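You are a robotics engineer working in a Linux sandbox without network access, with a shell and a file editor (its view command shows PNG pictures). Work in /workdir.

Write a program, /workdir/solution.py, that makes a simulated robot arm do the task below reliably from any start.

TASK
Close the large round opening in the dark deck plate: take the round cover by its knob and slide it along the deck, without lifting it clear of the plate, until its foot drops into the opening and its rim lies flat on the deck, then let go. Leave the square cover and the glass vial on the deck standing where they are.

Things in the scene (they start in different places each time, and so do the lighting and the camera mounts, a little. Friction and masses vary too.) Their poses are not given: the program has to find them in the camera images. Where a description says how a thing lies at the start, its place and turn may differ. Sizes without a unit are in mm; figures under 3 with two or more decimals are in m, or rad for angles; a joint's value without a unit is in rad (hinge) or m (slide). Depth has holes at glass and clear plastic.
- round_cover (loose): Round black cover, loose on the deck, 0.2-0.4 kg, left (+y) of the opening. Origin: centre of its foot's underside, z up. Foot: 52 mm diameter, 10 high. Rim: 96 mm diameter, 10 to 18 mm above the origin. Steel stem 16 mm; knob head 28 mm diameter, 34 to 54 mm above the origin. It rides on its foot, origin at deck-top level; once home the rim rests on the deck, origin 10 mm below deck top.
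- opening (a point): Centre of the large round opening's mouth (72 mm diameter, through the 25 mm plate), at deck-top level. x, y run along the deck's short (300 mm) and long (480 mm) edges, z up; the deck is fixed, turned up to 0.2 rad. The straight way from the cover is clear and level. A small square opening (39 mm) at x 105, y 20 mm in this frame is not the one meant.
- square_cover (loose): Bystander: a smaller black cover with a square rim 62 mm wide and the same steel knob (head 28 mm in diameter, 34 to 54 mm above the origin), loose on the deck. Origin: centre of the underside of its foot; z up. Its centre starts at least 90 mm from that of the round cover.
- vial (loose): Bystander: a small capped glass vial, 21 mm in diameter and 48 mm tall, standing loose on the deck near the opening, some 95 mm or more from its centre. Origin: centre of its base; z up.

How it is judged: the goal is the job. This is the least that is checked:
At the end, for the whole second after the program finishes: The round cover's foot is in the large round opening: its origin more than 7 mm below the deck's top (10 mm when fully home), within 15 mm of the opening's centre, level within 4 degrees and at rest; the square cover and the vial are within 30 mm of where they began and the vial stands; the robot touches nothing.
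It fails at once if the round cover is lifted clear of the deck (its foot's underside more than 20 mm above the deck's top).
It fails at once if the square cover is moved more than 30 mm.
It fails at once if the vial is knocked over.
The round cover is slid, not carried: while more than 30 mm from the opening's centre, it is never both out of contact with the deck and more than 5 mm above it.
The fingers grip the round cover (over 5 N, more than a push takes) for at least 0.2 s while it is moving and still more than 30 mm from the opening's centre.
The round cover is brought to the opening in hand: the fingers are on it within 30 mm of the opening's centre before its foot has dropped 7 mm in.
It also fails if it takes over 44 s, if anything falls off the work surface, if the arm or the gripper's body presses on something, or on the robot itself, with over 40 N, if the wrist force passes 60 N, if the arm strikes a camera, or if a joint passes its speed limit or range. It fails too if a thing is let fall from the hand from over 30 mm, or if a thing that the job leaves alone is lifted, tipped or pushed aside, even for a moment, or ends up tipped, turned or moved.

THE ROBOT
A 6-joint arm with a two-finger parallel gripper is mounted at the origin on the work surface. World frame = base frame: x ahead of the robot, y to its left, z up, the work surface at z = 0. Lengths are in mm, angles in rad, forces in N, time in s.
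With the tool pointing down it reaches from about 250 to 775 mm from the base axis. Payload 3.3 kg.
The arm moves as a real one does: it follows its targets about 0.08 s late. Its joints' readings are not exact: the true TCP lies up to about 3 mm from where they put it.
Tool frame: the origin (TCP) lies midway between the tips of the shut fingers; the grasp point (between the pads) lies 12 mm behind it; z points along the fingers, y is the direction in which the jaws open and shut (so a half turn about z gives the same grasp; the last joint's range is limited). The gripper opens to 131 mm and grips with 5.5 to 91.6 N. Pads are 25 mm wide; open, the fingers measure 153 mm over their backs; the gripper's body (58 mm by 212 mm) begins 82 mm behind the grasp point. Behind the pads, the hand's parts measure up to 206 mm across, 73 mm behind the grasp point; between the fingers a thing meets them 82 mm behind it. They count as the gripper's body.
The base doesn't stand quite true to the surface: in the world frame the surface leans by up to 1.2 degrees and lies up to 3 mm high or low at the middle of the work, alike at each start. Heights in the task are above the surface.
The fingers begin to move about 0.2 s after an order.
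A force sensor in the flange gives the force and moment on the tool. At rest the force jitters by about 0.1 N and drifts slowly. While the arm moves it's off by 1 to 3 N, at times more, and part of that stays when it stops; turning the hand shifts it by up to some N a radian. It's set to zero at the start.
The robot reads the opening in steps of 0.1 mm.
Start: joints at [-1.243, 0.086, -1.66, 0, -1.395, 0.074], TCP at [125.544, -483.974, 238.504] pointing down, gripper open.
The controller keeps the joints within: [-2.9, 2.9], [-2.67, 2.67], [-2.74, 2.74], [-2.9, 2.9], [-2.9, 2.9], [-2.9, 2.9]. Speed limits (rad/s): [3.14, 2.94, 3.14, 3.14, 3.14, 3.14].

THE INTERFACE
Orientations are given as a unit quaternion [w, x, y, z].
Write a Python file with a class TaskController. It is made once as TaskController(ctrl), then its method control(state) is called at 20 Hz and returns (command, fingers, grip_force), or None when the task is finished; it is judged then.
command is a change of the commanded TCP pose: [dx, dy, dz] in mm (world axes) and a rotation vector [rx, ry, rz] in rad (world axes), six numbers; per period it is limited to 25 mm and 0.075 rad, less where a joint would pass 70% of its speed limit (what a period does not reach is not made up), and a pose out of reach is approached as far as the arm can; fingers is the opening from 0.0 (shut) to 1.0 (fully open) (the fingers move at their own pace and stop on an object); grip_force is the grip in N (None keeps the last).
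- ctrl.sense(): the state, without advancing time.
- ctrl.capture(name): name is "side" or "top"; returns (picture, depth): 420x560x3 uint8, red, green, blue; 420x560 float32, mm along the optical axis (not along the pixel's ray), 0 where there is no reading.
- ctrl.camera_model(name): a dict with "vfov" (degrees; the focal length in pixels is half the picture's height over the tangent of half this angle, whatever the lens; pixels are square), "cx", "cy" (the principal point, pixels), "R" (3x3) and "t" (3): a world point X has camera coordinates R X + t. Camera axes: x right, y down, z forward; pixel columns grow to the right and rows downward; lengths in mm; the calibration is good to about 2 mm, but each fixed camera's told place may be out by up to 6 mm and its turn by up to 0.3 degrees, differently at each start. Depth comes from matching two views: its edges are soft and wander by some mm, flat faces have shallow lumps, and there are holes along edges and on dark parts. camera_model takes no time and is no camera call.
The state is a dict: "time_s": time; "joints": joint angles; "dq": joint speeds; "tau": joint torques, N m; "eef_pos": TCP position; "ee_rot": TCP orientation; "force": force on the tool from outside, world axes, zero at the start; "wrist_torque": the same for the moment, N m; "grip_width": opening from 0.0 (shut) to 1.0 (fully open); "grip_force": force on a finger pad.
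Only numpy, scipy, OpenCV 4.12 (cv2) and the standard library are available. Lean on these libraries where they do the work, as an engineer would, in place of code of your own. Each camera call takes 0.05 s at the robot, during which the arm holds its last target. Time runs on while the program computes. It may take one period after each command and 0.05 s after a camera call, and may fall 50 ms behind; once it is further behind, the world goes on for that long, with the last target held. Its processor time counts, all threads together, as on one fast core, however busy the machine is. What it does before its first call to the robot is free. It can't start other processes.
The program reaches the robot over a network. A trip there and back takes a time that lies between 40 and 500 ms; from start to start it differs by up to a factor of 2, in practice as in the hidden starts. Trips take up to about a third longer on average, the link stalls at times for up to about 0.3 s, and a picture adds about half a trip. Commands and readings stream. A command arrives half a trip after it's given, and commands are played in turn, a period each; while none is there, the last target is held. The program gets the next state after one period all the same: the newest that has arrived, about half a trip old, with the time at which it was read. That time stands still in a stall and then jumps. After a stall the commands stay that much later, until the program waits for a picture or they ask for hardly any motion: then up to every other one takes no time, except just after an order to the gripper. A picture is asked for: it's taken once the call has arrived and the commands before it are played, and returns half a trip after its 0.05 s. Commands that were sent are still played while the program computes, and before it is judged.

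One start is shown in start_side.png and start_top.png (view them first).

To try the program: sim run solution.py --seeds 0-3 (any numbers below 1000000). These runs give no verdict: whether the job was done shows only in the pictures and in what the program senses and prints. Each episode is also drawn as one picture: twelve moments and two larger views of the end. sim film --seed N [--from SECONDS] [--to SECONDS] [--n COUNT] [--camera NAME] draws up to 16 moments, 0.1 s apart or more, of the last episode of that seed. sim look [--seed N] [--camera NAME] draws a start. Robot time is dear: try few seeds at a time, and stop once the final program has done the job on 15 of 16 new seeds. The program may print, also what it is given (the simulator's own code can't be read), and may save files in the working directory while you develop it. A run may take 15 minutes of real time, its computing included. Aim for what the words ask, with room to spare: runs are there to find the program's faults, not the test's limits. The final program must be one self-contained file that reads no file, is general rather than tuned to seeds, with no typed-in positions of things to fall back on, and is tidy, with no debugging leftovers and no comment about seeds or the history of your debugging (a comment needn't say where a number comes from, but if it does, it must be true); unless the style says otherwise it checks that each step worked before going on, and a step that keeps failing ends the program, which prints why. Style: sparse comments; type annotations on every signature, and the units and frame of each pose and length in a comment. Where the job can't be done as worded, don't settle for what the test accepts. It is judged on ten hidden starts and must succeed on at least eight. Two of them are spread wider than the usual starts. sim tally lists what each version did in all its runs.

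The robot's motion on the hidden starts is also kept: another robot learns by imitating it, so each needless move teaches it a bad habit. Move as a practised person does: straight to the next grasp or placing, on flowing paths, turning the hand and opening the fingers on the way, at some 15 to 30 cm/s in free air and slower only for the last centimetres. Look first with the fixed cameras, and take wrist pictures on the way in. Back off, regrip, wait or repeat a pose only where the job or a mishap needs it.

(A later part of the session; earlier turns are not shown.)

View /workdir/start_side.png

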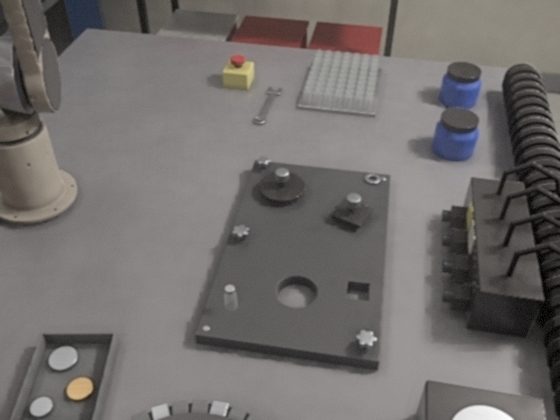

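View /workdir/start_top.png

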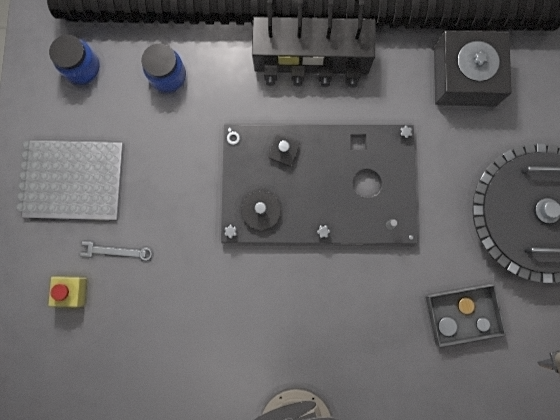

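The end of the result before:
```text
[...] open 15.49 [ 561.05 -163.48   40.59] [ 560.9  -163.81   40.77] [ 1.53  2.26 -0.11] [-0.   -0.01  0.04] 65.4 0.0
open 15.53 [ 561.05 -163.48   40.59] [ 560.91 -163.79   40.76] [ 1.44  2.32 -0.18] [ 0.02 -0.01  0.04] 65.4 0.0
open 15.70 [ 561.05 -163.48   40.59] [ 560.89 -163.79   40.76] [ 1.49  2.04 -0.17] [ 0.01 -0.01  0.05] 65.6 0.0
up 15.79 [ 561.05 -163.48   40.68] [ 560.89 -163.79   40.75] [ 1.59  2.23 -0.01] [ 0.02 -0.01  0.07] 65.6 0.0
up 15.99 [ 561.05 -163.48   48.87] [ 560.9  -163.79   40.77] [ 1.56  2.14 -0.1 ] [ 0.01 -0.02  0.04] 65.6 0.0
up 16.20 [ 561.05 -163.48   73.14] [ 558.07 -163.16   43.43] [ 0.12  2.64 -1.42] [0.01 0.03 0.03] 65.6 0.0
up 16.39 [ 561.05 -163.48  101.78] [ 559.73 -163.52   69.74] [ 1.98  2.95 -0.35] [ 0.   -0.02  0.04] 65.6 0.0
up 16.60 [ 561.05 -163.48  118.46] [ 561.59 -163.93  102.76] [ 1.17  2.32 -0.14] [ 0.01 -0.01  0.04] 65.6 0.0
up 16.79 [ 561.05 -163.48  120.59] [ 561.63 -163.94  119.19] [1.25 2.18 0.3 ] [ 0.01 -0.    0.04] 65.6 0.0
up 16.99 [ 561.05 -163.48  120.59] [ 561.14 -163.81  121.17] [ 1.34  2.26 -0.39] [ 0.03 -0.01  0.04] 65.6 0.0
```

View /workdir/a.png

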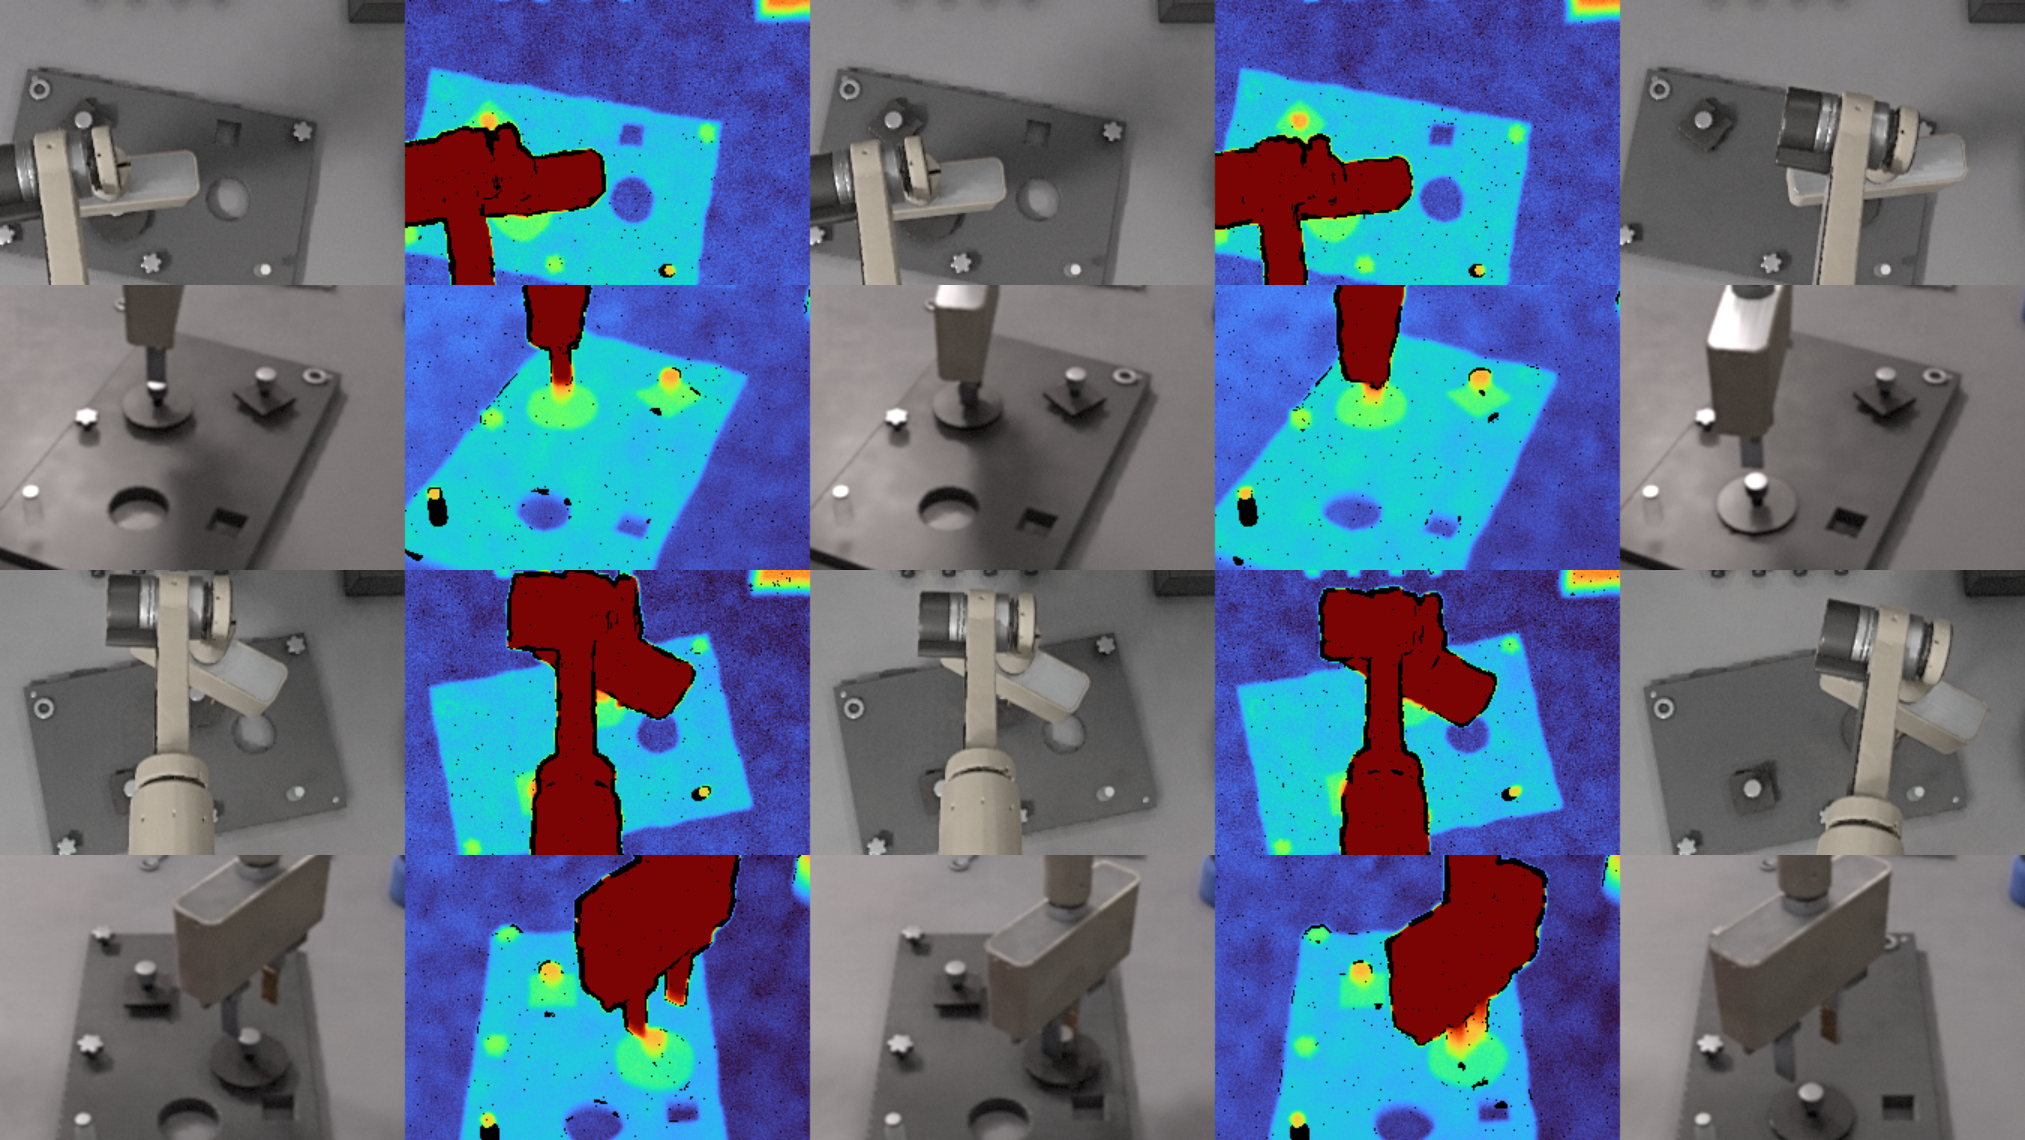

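```bash
cd /workdir; cat > solution.py <<'E'
"""Slide the round cover along the deck by its knob until it drops into the round opening.

Positions are in mm in the world (robot base) frame, forces in N, times in s, angles in rad.
A plane (a, b, c) is z = a x + b y + c in that frame; a "height" is in mm above such a plane.
"""
from collections import deque
from collections.abc import Callable, Generator
from dataclasses import dataclass
from typing import Any

import cv2
import numpy as np
from scipy import ndimage
from scipy.interpolate import BPoly
from scipy.optimize import least_squares
from scipy.spatial import KDTree
from scipy.spatial.transform import Rotation

Array = np.ndarray
Command = tuple[Array, float, float]
Steps = Generator[Command, None, None]
Check = Generator[Command, None, bool]

# Parts, mm. RIM_TOP is above the cover's origin.
PLATE = 25.0
OPENING_RADIUS = 36.0
RIM_RADIUS = 48.0
RIM_TOP = 18.0
FOOT = 10.0
KNOB = 28.0

# Hand, mm.
FULL_WIDTH = 131.0
OPEN_WIDTH = 66.0
TIP_HEIGHT = 31.0  # fingertips above the deck, with the pads on the knob's head
GRASP_LEAD = 2.0  # towards the opening, so closing nudges the cover onto its clear way
ARC_HEIGHT = 85.0  # approach curve's corner above the grasp
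RISE = 70.0  # retreat after letting go
CLEARANCE = 10.0  # wanted between the rim and its neighbours
PRELOAD = 0.4  # hand's target below the level at which the foot touches
MAX_LEAD = 5.0  # hand's target below the hand itself while lowering

GRIP = 12.0  # N; light, so the knob slips in the pads before the wrist is overloaded
PRESS = 4.0  # N on the deck, on top of the cover's weight
PRESS_GAIN = 0.09  # mm/s per N; low enough for a slow link

AIR_SPEED = 280.0  # mm/s
SLIDE_SPEED = 160.0  # mm/s
SEAT_SPEED = 20.0  # mm/s
SPEED_UP = 600.0  # mm/s^2
SLOW_DOWN = 300.0  # mm/s^2

PERIOD = 0.05
CLOSE_TIME = 0.5
PATIENCE = 2.5
DEADLINE = 40.0
TRIES = 3
UP = np.array([0.0, 0.0, 1.0])


class Failure(Exception):
    """A step did not work; the message says why."""


def plane_z(plane: Array, points: Array) -> Array:
    """World z (mm) of the plane at the points' world x, y."""
    return points[..., :2] @ plane[:2] + plane[2]


def fit_plane(points: Array) -> Array:
    """The dominant, nearly level plane through world points (mm)."""
    design = np.c_[points[:, :2], np.ones(len(points))]
    plane = np.array([0.0, 0.0, np.median(points[:, 2])])
    for band in (15.0, 8.0, 5.0, 4.0):
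        near = np.abs(points[:, 2] - design @ plane) < band
        plane = np.linalg.lstsq(design[near], points[near, 2], rcond=None)[0]
    return plane


class View:
    """One depth picture as world points (mm), with the deck found in it."""

    def __init__(self, depth: Array, model: dict[str, Any]) -> None:
        rows, cols = depth.shape
        focal = rows / 2 / np.tan(np.radians(model["vfov"]) / 2)
        v, u = np.mgrid[:rows, :cols]
        rays = np.dstack([(u - model["cx"]) / focal, (v - model["cy"]) / focal, np.ones(u.shape)])
        self.rays = rays @ model["R"]
        self.eye = -np.transpose(model["R"]) @ model["t"]
        self.valid = depth > 0
        nearest = ndimage.distance_transform_edt(~self.valid, return_distances=False, return_indices=True)
        self.points = self.eye + self.rays * depth[tuple(nearest)][..., None]
        self.deck, self.outline = self.find_deck()
        self.heights = self.points[..., 2] - plane_z(self.deck, self.points)

    def find_deck(self) -> tuple[Array, Array]:
        """The deck's plane and pixel outline: the largest face one plate above the work surface."""
        x, y, z = np.moveaxis(self.points, 2, 0)
        work = self.valid & (x > 100) & (np.hypot(x, y) < 950) & (np.abs(z) < 2 * PLATE)
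        if work.sum() < 10000:
            raise Failure("too little depth on the work surface")
        surface = fit_plane(self.points[work][::20])
        level = (np.abs(z - plane_z(surface, self.points) - PLATE) < 8) & (x > 100) & (np.hypot(x, y) < 950)
        level = cv2.morphologyEx(level.astype(np.uint8), cv2.MORPH_OPEN, np.ones((5, 5), np.uint8))
        faces = cv2.findContours(level, cv2.RETR_EXTERNAL, cv2.CHAIN_APPROX_SIMPLE)[0]
        outline = max(faces, key=cv2.contourArea, default=None)
        if outline is None or cv2.contourArea(outline) < 4000:
            raise Failure("the deck is not in view")
        face = cv2.erode(self.inside(outline) & level, np.ones((5, 5), np.uint8)) > 0
        return fit_plane(self.points[face][::3]), outline

    def inside(self, outline: Array) -> Array:
        return cv2.fillPoly(np.zeros(self.valid.shape, np.uint8), [outline], 1)

    def project(self, pixels: Any, height: float) -> Array:
        """World x, y (mm) where the pixels' rays pass the given height above the deck."""
        rays = self.rays[pixels]
        gap = plane_z(self.deck, self.eye) + height - self.eye[2]
        reach = gap / (rays[..., 2] - rays[..., :2] @ self.deck[:2])
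        return self.eye[:2] + rays[..., :2] * reach[..., None]

    def widest_spot(self, mask: Array, height: float) -> Array:
        """World x, y (mm) of the centre of the largest circle that fits in the mask."""
        room = cv2.distanceTransform(mask.astype(np.uint8), cv2.DIST_L2, 5)
        return self.project(np.unravel_index(room.argmax(), room.shape), height)

    def fit_circle(self, mask: Array, height: float, radius: float, guess: Array, name: str) -> Array:
        """World x, y (mm) of a circle along the mask's edge, leaving out what tall things hide."""
        edge = mask & ~ndimage.binary_erosion(mask) & self.valid
        edge &= cv2.dilate(self.heights, np.ones((5, 5), np.uint8)) < height + 12
        xy = self.project(edge, height)
        centre = guess
        for band in (20.0, 8.0, 5.0):
            near = xy[np.abs(np.linalg.norm(xy - centre, axis=1) - radius) < band]
            if len(near) < 25:
                raise Failure(f"the {name} is not in view")
            centre = least_squares(lambda c: np.linalg.norm(near - c, axis=1) - radius,
                                   centre, loss="cauchy", f_scale=3.0).x
        bearings = np.arctan2(*(near - centre).T)
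        if np.count_nonzero(np.histogram(bearings, 24, (-np.pi, np.pi))[0]) < 9:
            raise Failure(f"too little of the {name}'s edge is in view")
        return centre

    def raised(self) -> Array:
        """Mask of the things that stand on the deck."""
        region = cv2.dilate(self.inside(cv2.convexHull(self.outline)), np.ones((15, 15), np.uint8))
        return (region > 0) & (self.heights > RIM_TOP / 2)

    def find_cover(self, guess: Array | None = None) -> Array:
        """World x, y (mm) of the round cover as it rides on its foot."""
        mask = self.raised()
        if guess is None:
            guess = self.widest_spot(mask, RIM_TOP)
        return self.fit_circle(mask, RIM_TOP, RIM_RADIUS, guess, "round cover")

    def find_opening(self) -> Array:
        """World x, y (mm) of the round opening's mouth."""
        mask = (self.inside(self.outline) > 0) & (self.heights < -PLATE / 3)
        return self.fit_circle(mask, 0.0, OPENING_RADIUS, self.widest_spot(mask, 0.0), "round opening")

    def rim_heights(self, centre: Array) -> Array:
        """Low and high height (mm above the deck) on a ring of the rim about world x, y."""
        ring = np.abs(np.linalg.norm(self.points[..., :2] - centre, axis=2) - 32) < 6
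        heights = self.heights[ring & self.valid & (self.heights < 28)]
        if len(heights) < 40:
            raise Failure("the round cover's rim is not in view")
        return np.percentile(heights, (20, 80))


@dataclass
class Scene:
    """Each camera is off by some mm, but differences taken within one camera are not."""

    deck: Array  # plane, mean of both cameras
    cover: Array  # world x, y (mm) of the cover's start, mean of both cameras
    side_cover: Array  # the same as the side camera has it
    way: Array  # from the cover's start to the opening, world x, y (mm)
    neighbours: KDTree  # other things on the deck, world x, y (mm) from the cover's start


def survey(top: View, side: View) -> Scene:
    cover = top.find_cover()
    side_cover = side.find_cover(cover)
    others = top.points[top.raised()][:, :2] - cover
    others = others[np.linalg.norm(others, axis=1) > RIM_RADIUS + 5]
    return Scene((top.deck + side.deck) / 2, (cover + side_cover) / 2, side_cover,
                 top.find_opening() - cover, KDTree(others))


def bezier(*controls: Array) -> Array:
    return BPoly(np.array(controls)[:, None], [0, 1])(np.linspace(0, 1, 300))


def pace(path: Array, cruise: float) -> tuple[Array, Array]:
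    """The path's points (mm) at each period, from rest to rest, and the share done at each."""
    along = np.r_[0, np.cumsum(np.linalg.norm(np.diff(path, axis=0), axis=1) + 1e-9)]
    middle = (along[1:] + along[:-1]) / 2
    speed = np.minimum(cruise, np.sqrt(2 * np.minimum(SPEED_UP * middle, SLOW_DOWN * (along[-1] - middle))))
    times = np.r_[0, np.cumsum(np.diff(along) / speed)]
    done = np.interp(np.arange(0, times[-1] + 2 * PERIOD, PERIOD), times, along)
    done = ndimage.uniform_filter1d(done, 3, mode="nearest")
    return np.column_stack([np.interp(done, along, axis) for axis in path.T]), done / along[-1]


def slide_path(scene: Scene, shift: Array) -> Array:
    """The cover's path to the opening (world x, y, mm from its start), bowed only past a near neighbour."""
    ahead = scene.way - shift
    across = np.array([-ahead[1], ahead[0]]) / np.linalg.norm(scene.way)

    def bowed(bow: float) -> Array:
        return bezier(shift, shift + ahead / 2 + 2 * bow * across, scene.way)

    def cost(bow: float) -> float:
        gaps = scene.neighbours.query(bowed(bow)[::5])[0] - RIM_RADIUS
        return float(np.sum(np.maximum(CLEARANCE - gaps, 0) ** 2) + abs(bow))

    return bowed(min(np.arange(-10.0, 11.0, 2.0), key=cost))


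class TaskController:
    def __init__(self, ctrl: Any) -> None:
        self.ctrl = ctrl
        self.state: dict[str, Any] = ctrl.sense()
        # Commanded TCP pose, world frame, mm.
        self.position = np.array(self.state["eef_pos"], float)
        self.rotation = Rotation.from_quat(self.state["ee_rot"], scalar_first=True)
        self.width = OPEN_WIDTH
        self.empty_force: deque[float] = deque([0.0], maxlen=5)
        self.steps = self.close_opening()

    def control(self, state: dict[str, Any]) -> Command | None:
        self.state = state
        if state["grip_force"] < 0.5:
            self.empty_force.append(state["force"][2])
        try:
            if state["time_s"] > DEADLINE:
                raise Failure("out of time")
            return next(self.steps, None)
        except Failure as failure:
            print(f"Stopped: {failure}.")
            return None

    def close_opening(self) -> Steps:
        scene = self.look(lambda: survey(self.view("top"), self.view("side")))
        shift = np.zeros(2)  # of the cover from its start, world x, y (mm)
        for _ in range(TRIES):
            yield from self.reach(scene, shift)
            try:
                shift = yield from self.grip(scene, shift)
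                yield from self.bring_home(scene, shift)
                shift = scene.way
            except Failure as failure:
                print(f"Letting go: {failure}.")
            yield from self.let_go()
            if self.is_home(scene):
                print("The round cover lies flat in the opening.")
                return
            shift = self.locate(scene)
        raise Failure(f"the cover is not seated after {TRIES} grasps")

    def reach(self, scene: Scene, shift: Array) -> Steps:
        """Curve down onto the knob, jaws along the way so that a pad pushes it squarely."""
        heading = scene.way / np.linalg.norm(scene.way)
        xy = scene.cover + shift + GRASP_LEAD * heading
        grasp = np.r_[xy, plane_z(scene.deck, xy) + TIP_HEIGHT]
        corner = np.r_[xy, min(grasp[2] + ARC_HEIGHT, self.position[2])]

        start = self.rotation
        swing = np.arctan2(xy[1], xy[0]) - np.arctan2(self.position[1], self.position[0])
        wrist_still = Rotation.from_rotvec(swing * UP) * start
        jaws = np.r_[heading, 0.0]
        if jaws @ wrist_still.apply([0, 1, 0]) < 0:
            jaws = -jaws
        down = np.r_[scene.deck[:2], -1.0]
        goal = Rotation.align_vectors([down, jaws], [[0, 0, 1], [0, 1, 0]], weights=[np.inf, 1])[0]
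        turn = (goal * start.inv()).as_rotvec()

        for point, share in zip(*pace(bezier(self.position, corner, corner, grasp), AIR_SPEED)):
            turned = np.sin(min(share / 0.92, 1.0) * np.pi / 2)
            yield self.command(point, Rotation.from_rotvec(turn * turned) * start)

    def grip(self, scene: Scene, shift: Array) -> Generator[Command, None, Array]:
        """Close on the knob; returns the cover's shift (world x, y, mm) once the jaws have centred it."""
        self.width = 0.0
        for _ in range(round(CLOSE_TIME / PERIOD)):
            yield self.command(self.position)
        shift = self.locate(scene, shift)
        if not (yield from self.wait_for(self.holding)):
            raise Failure("the fingers missed the knob")
        return shift

    def bring_home(self, scene: Scene, shift: Array) -> Steps:
        for _ in range(TRIES):
            yield from self.slide(scene, shift)
            if (yield from self.seat(scene)):
                return
            yield from self.unload()
            shift = self.locate(scene, scene.way)
        raise Failure("the foot does not drop into the opening")

    def slide(self, scene: Scene, shift: Array) -> Steps:
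        """Draw the cover to the opening, pressing it lightly on the deck."""
        offset = self.position[:2] - shift
        height = self.height(scene, self.position) - PRELOAD
        for point in pace(slide_path(scene, shift), SLIDE_SPEED)[0]:
            if not self.holding():
                raise Failure("the knob slipped out of the fingers")
            # Close to the opening the deck no longer carries the foot.
            if np.linalg.norm(self.state["eef_pos"][:2] - offset - scene.way) > OPENING_RADIUS:
                height += PRESS_GAIN * PERIOD * (self.support() - PRESS)
            xy = point + offset
            yield self.command(np.r_[xy, plane_z(scene.deck, xy) + height])

    def seat(self, scene: Scene) -> Check:
        """Lower the cover until something carries it; true if that is a foot's depth down."""
        level = self.height(scene, self.position) + PRELOAD
        carried = 0
        for _ in range(round(2 * PATIENCE / PERIOD)):
            sunk = level - self.height(scene, self.state["eef_pos"])
            ordered = level - self.height(scene, self.position)
            still = np.linalg.norm(self.state["eef_pos"][:2] - self.position[:2]) < 4
            carried = carried + 1 if still and self.support() > PRESS / 2 else 0
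            if carried >= 2 and sunk > 0.7 * FOOT:
                return True
            if carried >= 10:
                return False
            speed = SEAT_SPEED if ordered < FOOT else SEAT_SPEED / 10
            step = 0.0 if carried else np.clip(sunk + MAX_LEAD - ordered, 0, speed * PERIOD)
            yield self.command(self.position - step * UP)
        raise Failure("nothing carries the cover")

    def unload(self) -> Steps:
        yield from self.move(np.r_[self.position[:2], self.state["eef_pos"][2]], SEAT_SPEED)

    def let_go(self) -> Steps:
        self.width = OPEN_WIDTH
        if not (yield from self.wait_for(lambda: self.state["grip_width"] * FULL_WIDTH > KNOB + 4)):
            raise Failure("the fingers do not open")
        yield from self.move(self.position + RISE * UP, AIR_SPEED)

    def is_home(self, scene: Scene) -> bool:
        low, high = self.look(lambda: self.view("side").rim_heights(scene.side_cover + scene.way))
        return bool(low > (RIM_TOP - FOOT) / 2 and high < RIM_TOP - FOOT / 2)

    def locate(self, scene: Scene, near: Array | None = None) -> Array:
        """The cover's shift from its start (world x, y, mm), seen from the side under the hand."""
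        if near is None:
            near = self.position[:2] - scene.cover
        return self.look(lambda: self.view("side").find_cover(scene.side_cover + near)) - scene.side_cover

    def view(self, camera: str) -> View:
        return View(self.ctrl.capture(camera)[1], self.ctrl.camera_model(camera))

    def look(self, measure: Callable[[], Any]) -> Any:
        """Measure, with new pictures if it fails."""
        for _ in range(TRIES - 1):
            try:
                return measure()
            except Failure as failure:
                print(f"Looking again: {failure}.")
        return measure()

    def holding(self) -> bool:
        return self.state["grip_force"] > GRIP / 3 and abs(self.state["grip_width"] * FULL_WIDTH - KNOB) < 6

    def support(self) -> float:
        """Upward force (N) on the hand; negative while the cover hangs in it."""
        return float(self.state["force"][2] - np.median(self.empty_force))

    @staticmethod
    def height(scene: Scene, point: Array) -> float:
        return float(point[2] - plane_z(scene.deck, point))

    def wait_for(self, condition: Callable[[], bool]) -> Check:
        for _ in range(round(PATIENCE / PERIOD)):
            if condition():
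                return True
            yield self.command(self.position)
        return False

    def move(self, goal: Array, speed: float) -> Steps:
        for point in pace(bezier(self.position, goal), speed)[0]:
            yield self.command(point)

    def command(self, position: Array, rotation: Rotation | None = None) -> Command:
        """The command that takes the TCP target to a world pose (mm)."""
        if rotation is None:
            rotation = self.rotation
        change = np.r_[position - self.position, (rotation * self.rotation.inv()).as_rotvec()]
        self.position, self.rotation = position, rotation
        return change, self.width / FULL_WIDTH, GRIP
E
cat > off.py <<'E'
import pickle,glob,time
from solution import *
np.set_printoptions(precision=1,suppress=True,linewidth=200)
for fn in sorted(glob.glob('data/*.pkl')):
    d=pickle.load(open(fn,'rb'))
    for k in ('top','top2'):
        t=time.process_time();s=survey(View(d[k][1],d['top_m']),View(d['side'][1],d['side_m']));t=time.process_time()-t
        p=slide_path(s,np.zeros(2));st=bezier(np.zeros(2),s.way)
        print(fn,s.cover,s.side_cover,s.way,'gap',(s.neighbours.query(st)[0]-48).min().round(1),(s.neighbours.query(p)[0]-48).min().round(1),'bow',np.abs(p-st).max().round(1),f'{t:.2f}')
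for fn in sorted(glob.glob('log/*_*.pkl')):
    log,p=pickle.load(open(fn,'rb')); V=lambda k,n='side':View(*p[k][n][1:])
    s=survey(V('start','top'),V('start')); print(fn,s.way)
    for k,g in (('hover',0),('grip',0),('over',1),('end',1)):
        v=V(k); c=s.side_cover+g*s.way
        try: print(k,v.find_cover(c)-c,end=' ')
        except Failure as e: print(k,e,end=' ')
        print(v.rim_heights(c))
E
python3 off.py; python3 -c "import scipy;print(scipy.__version__)"
```

```text
data/0_864.pkl [616.7 -70. ] [620.8 -78.4] [-55.4 -94.5] gap 4.3 5.4 bow 8.6 0.08
data/0_864.pkl [617.  -70.6] [620.8 -78.4] [-56.7 -93.7] gap 38.7 38.7 bow 0.0 0.06
data/1_866.pkl [649.8 -98.6] [652.1 -98.9] [ -62.9 -122. ] gap 61.9 61.9 bow 0.0 0.07
data/1_866.pkl [650.4 -98.3] [652.1 -98.9] [ -63.9 -122. ] gap -22.8 -13.1 bow 8.9 0.06
data/2_865.pkl [482.1  46.8] [478.9  43. ] [  16.4 -175.4] gap -14.5 -6.1 bow 10.0 0.06
data/2_865.pkl [482.1  46.9] [478.9  43. ] [  17.2 -176.2] gap 25.7 25.7 bow 0.0 0.06
data/3_867.pkl [622.2 145.9] [621.8 144.5] [ -14.3 -302.1] gap -17.9 -14.1 bow 4.0 0.06
data/3_867.pkl [622.  145.8] [621.8 144.5] [ -13.7 -301.2] gap 8.3 10.0 bow 2.0 0.06
data/4_1348.pkl [640.   21.5] [640.4  18.2] [-100.1 -208.5] gap 18.5 18.5 bow 0.0 0.06
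data/4_1348.pkl [640.1  21.8] [640.4  18.2] [-100.2 -207.6] gap -0.8 5.1 bow 9.0 0.06
data/5_1351.pkl [564.8 199.8] [564.9 196.4] [ -94.8 -236.6] gap -11.9 -2.9 bow 9.3 0.06
data/5_1351.pkl [564.5 199.8] [564.9 196.4] [ -95.5 -236.7] gap -15.2 -10.8 bow 9.3 0.06
log/483_48.pkl [  16.4 -175.4]
hover [ 0.9 -0.4] [15.5 18.7]
grip [-0.7  0.2] [15.5 19.4]
over [1.  0.9] [14.6 17.2]
end [-1.3  9.1] [6.6 9.3]
log/617_-68.pkl [-55.4 -94.5]
hover [0.2 0.1] [16.6 19.6]
grip [3.1 5.1] [13.  19.6]
over [1.6 5.7] [12.1 16.8]
end too little of the round cover's edge is in view [5.5 9.4]
1.16.1
```

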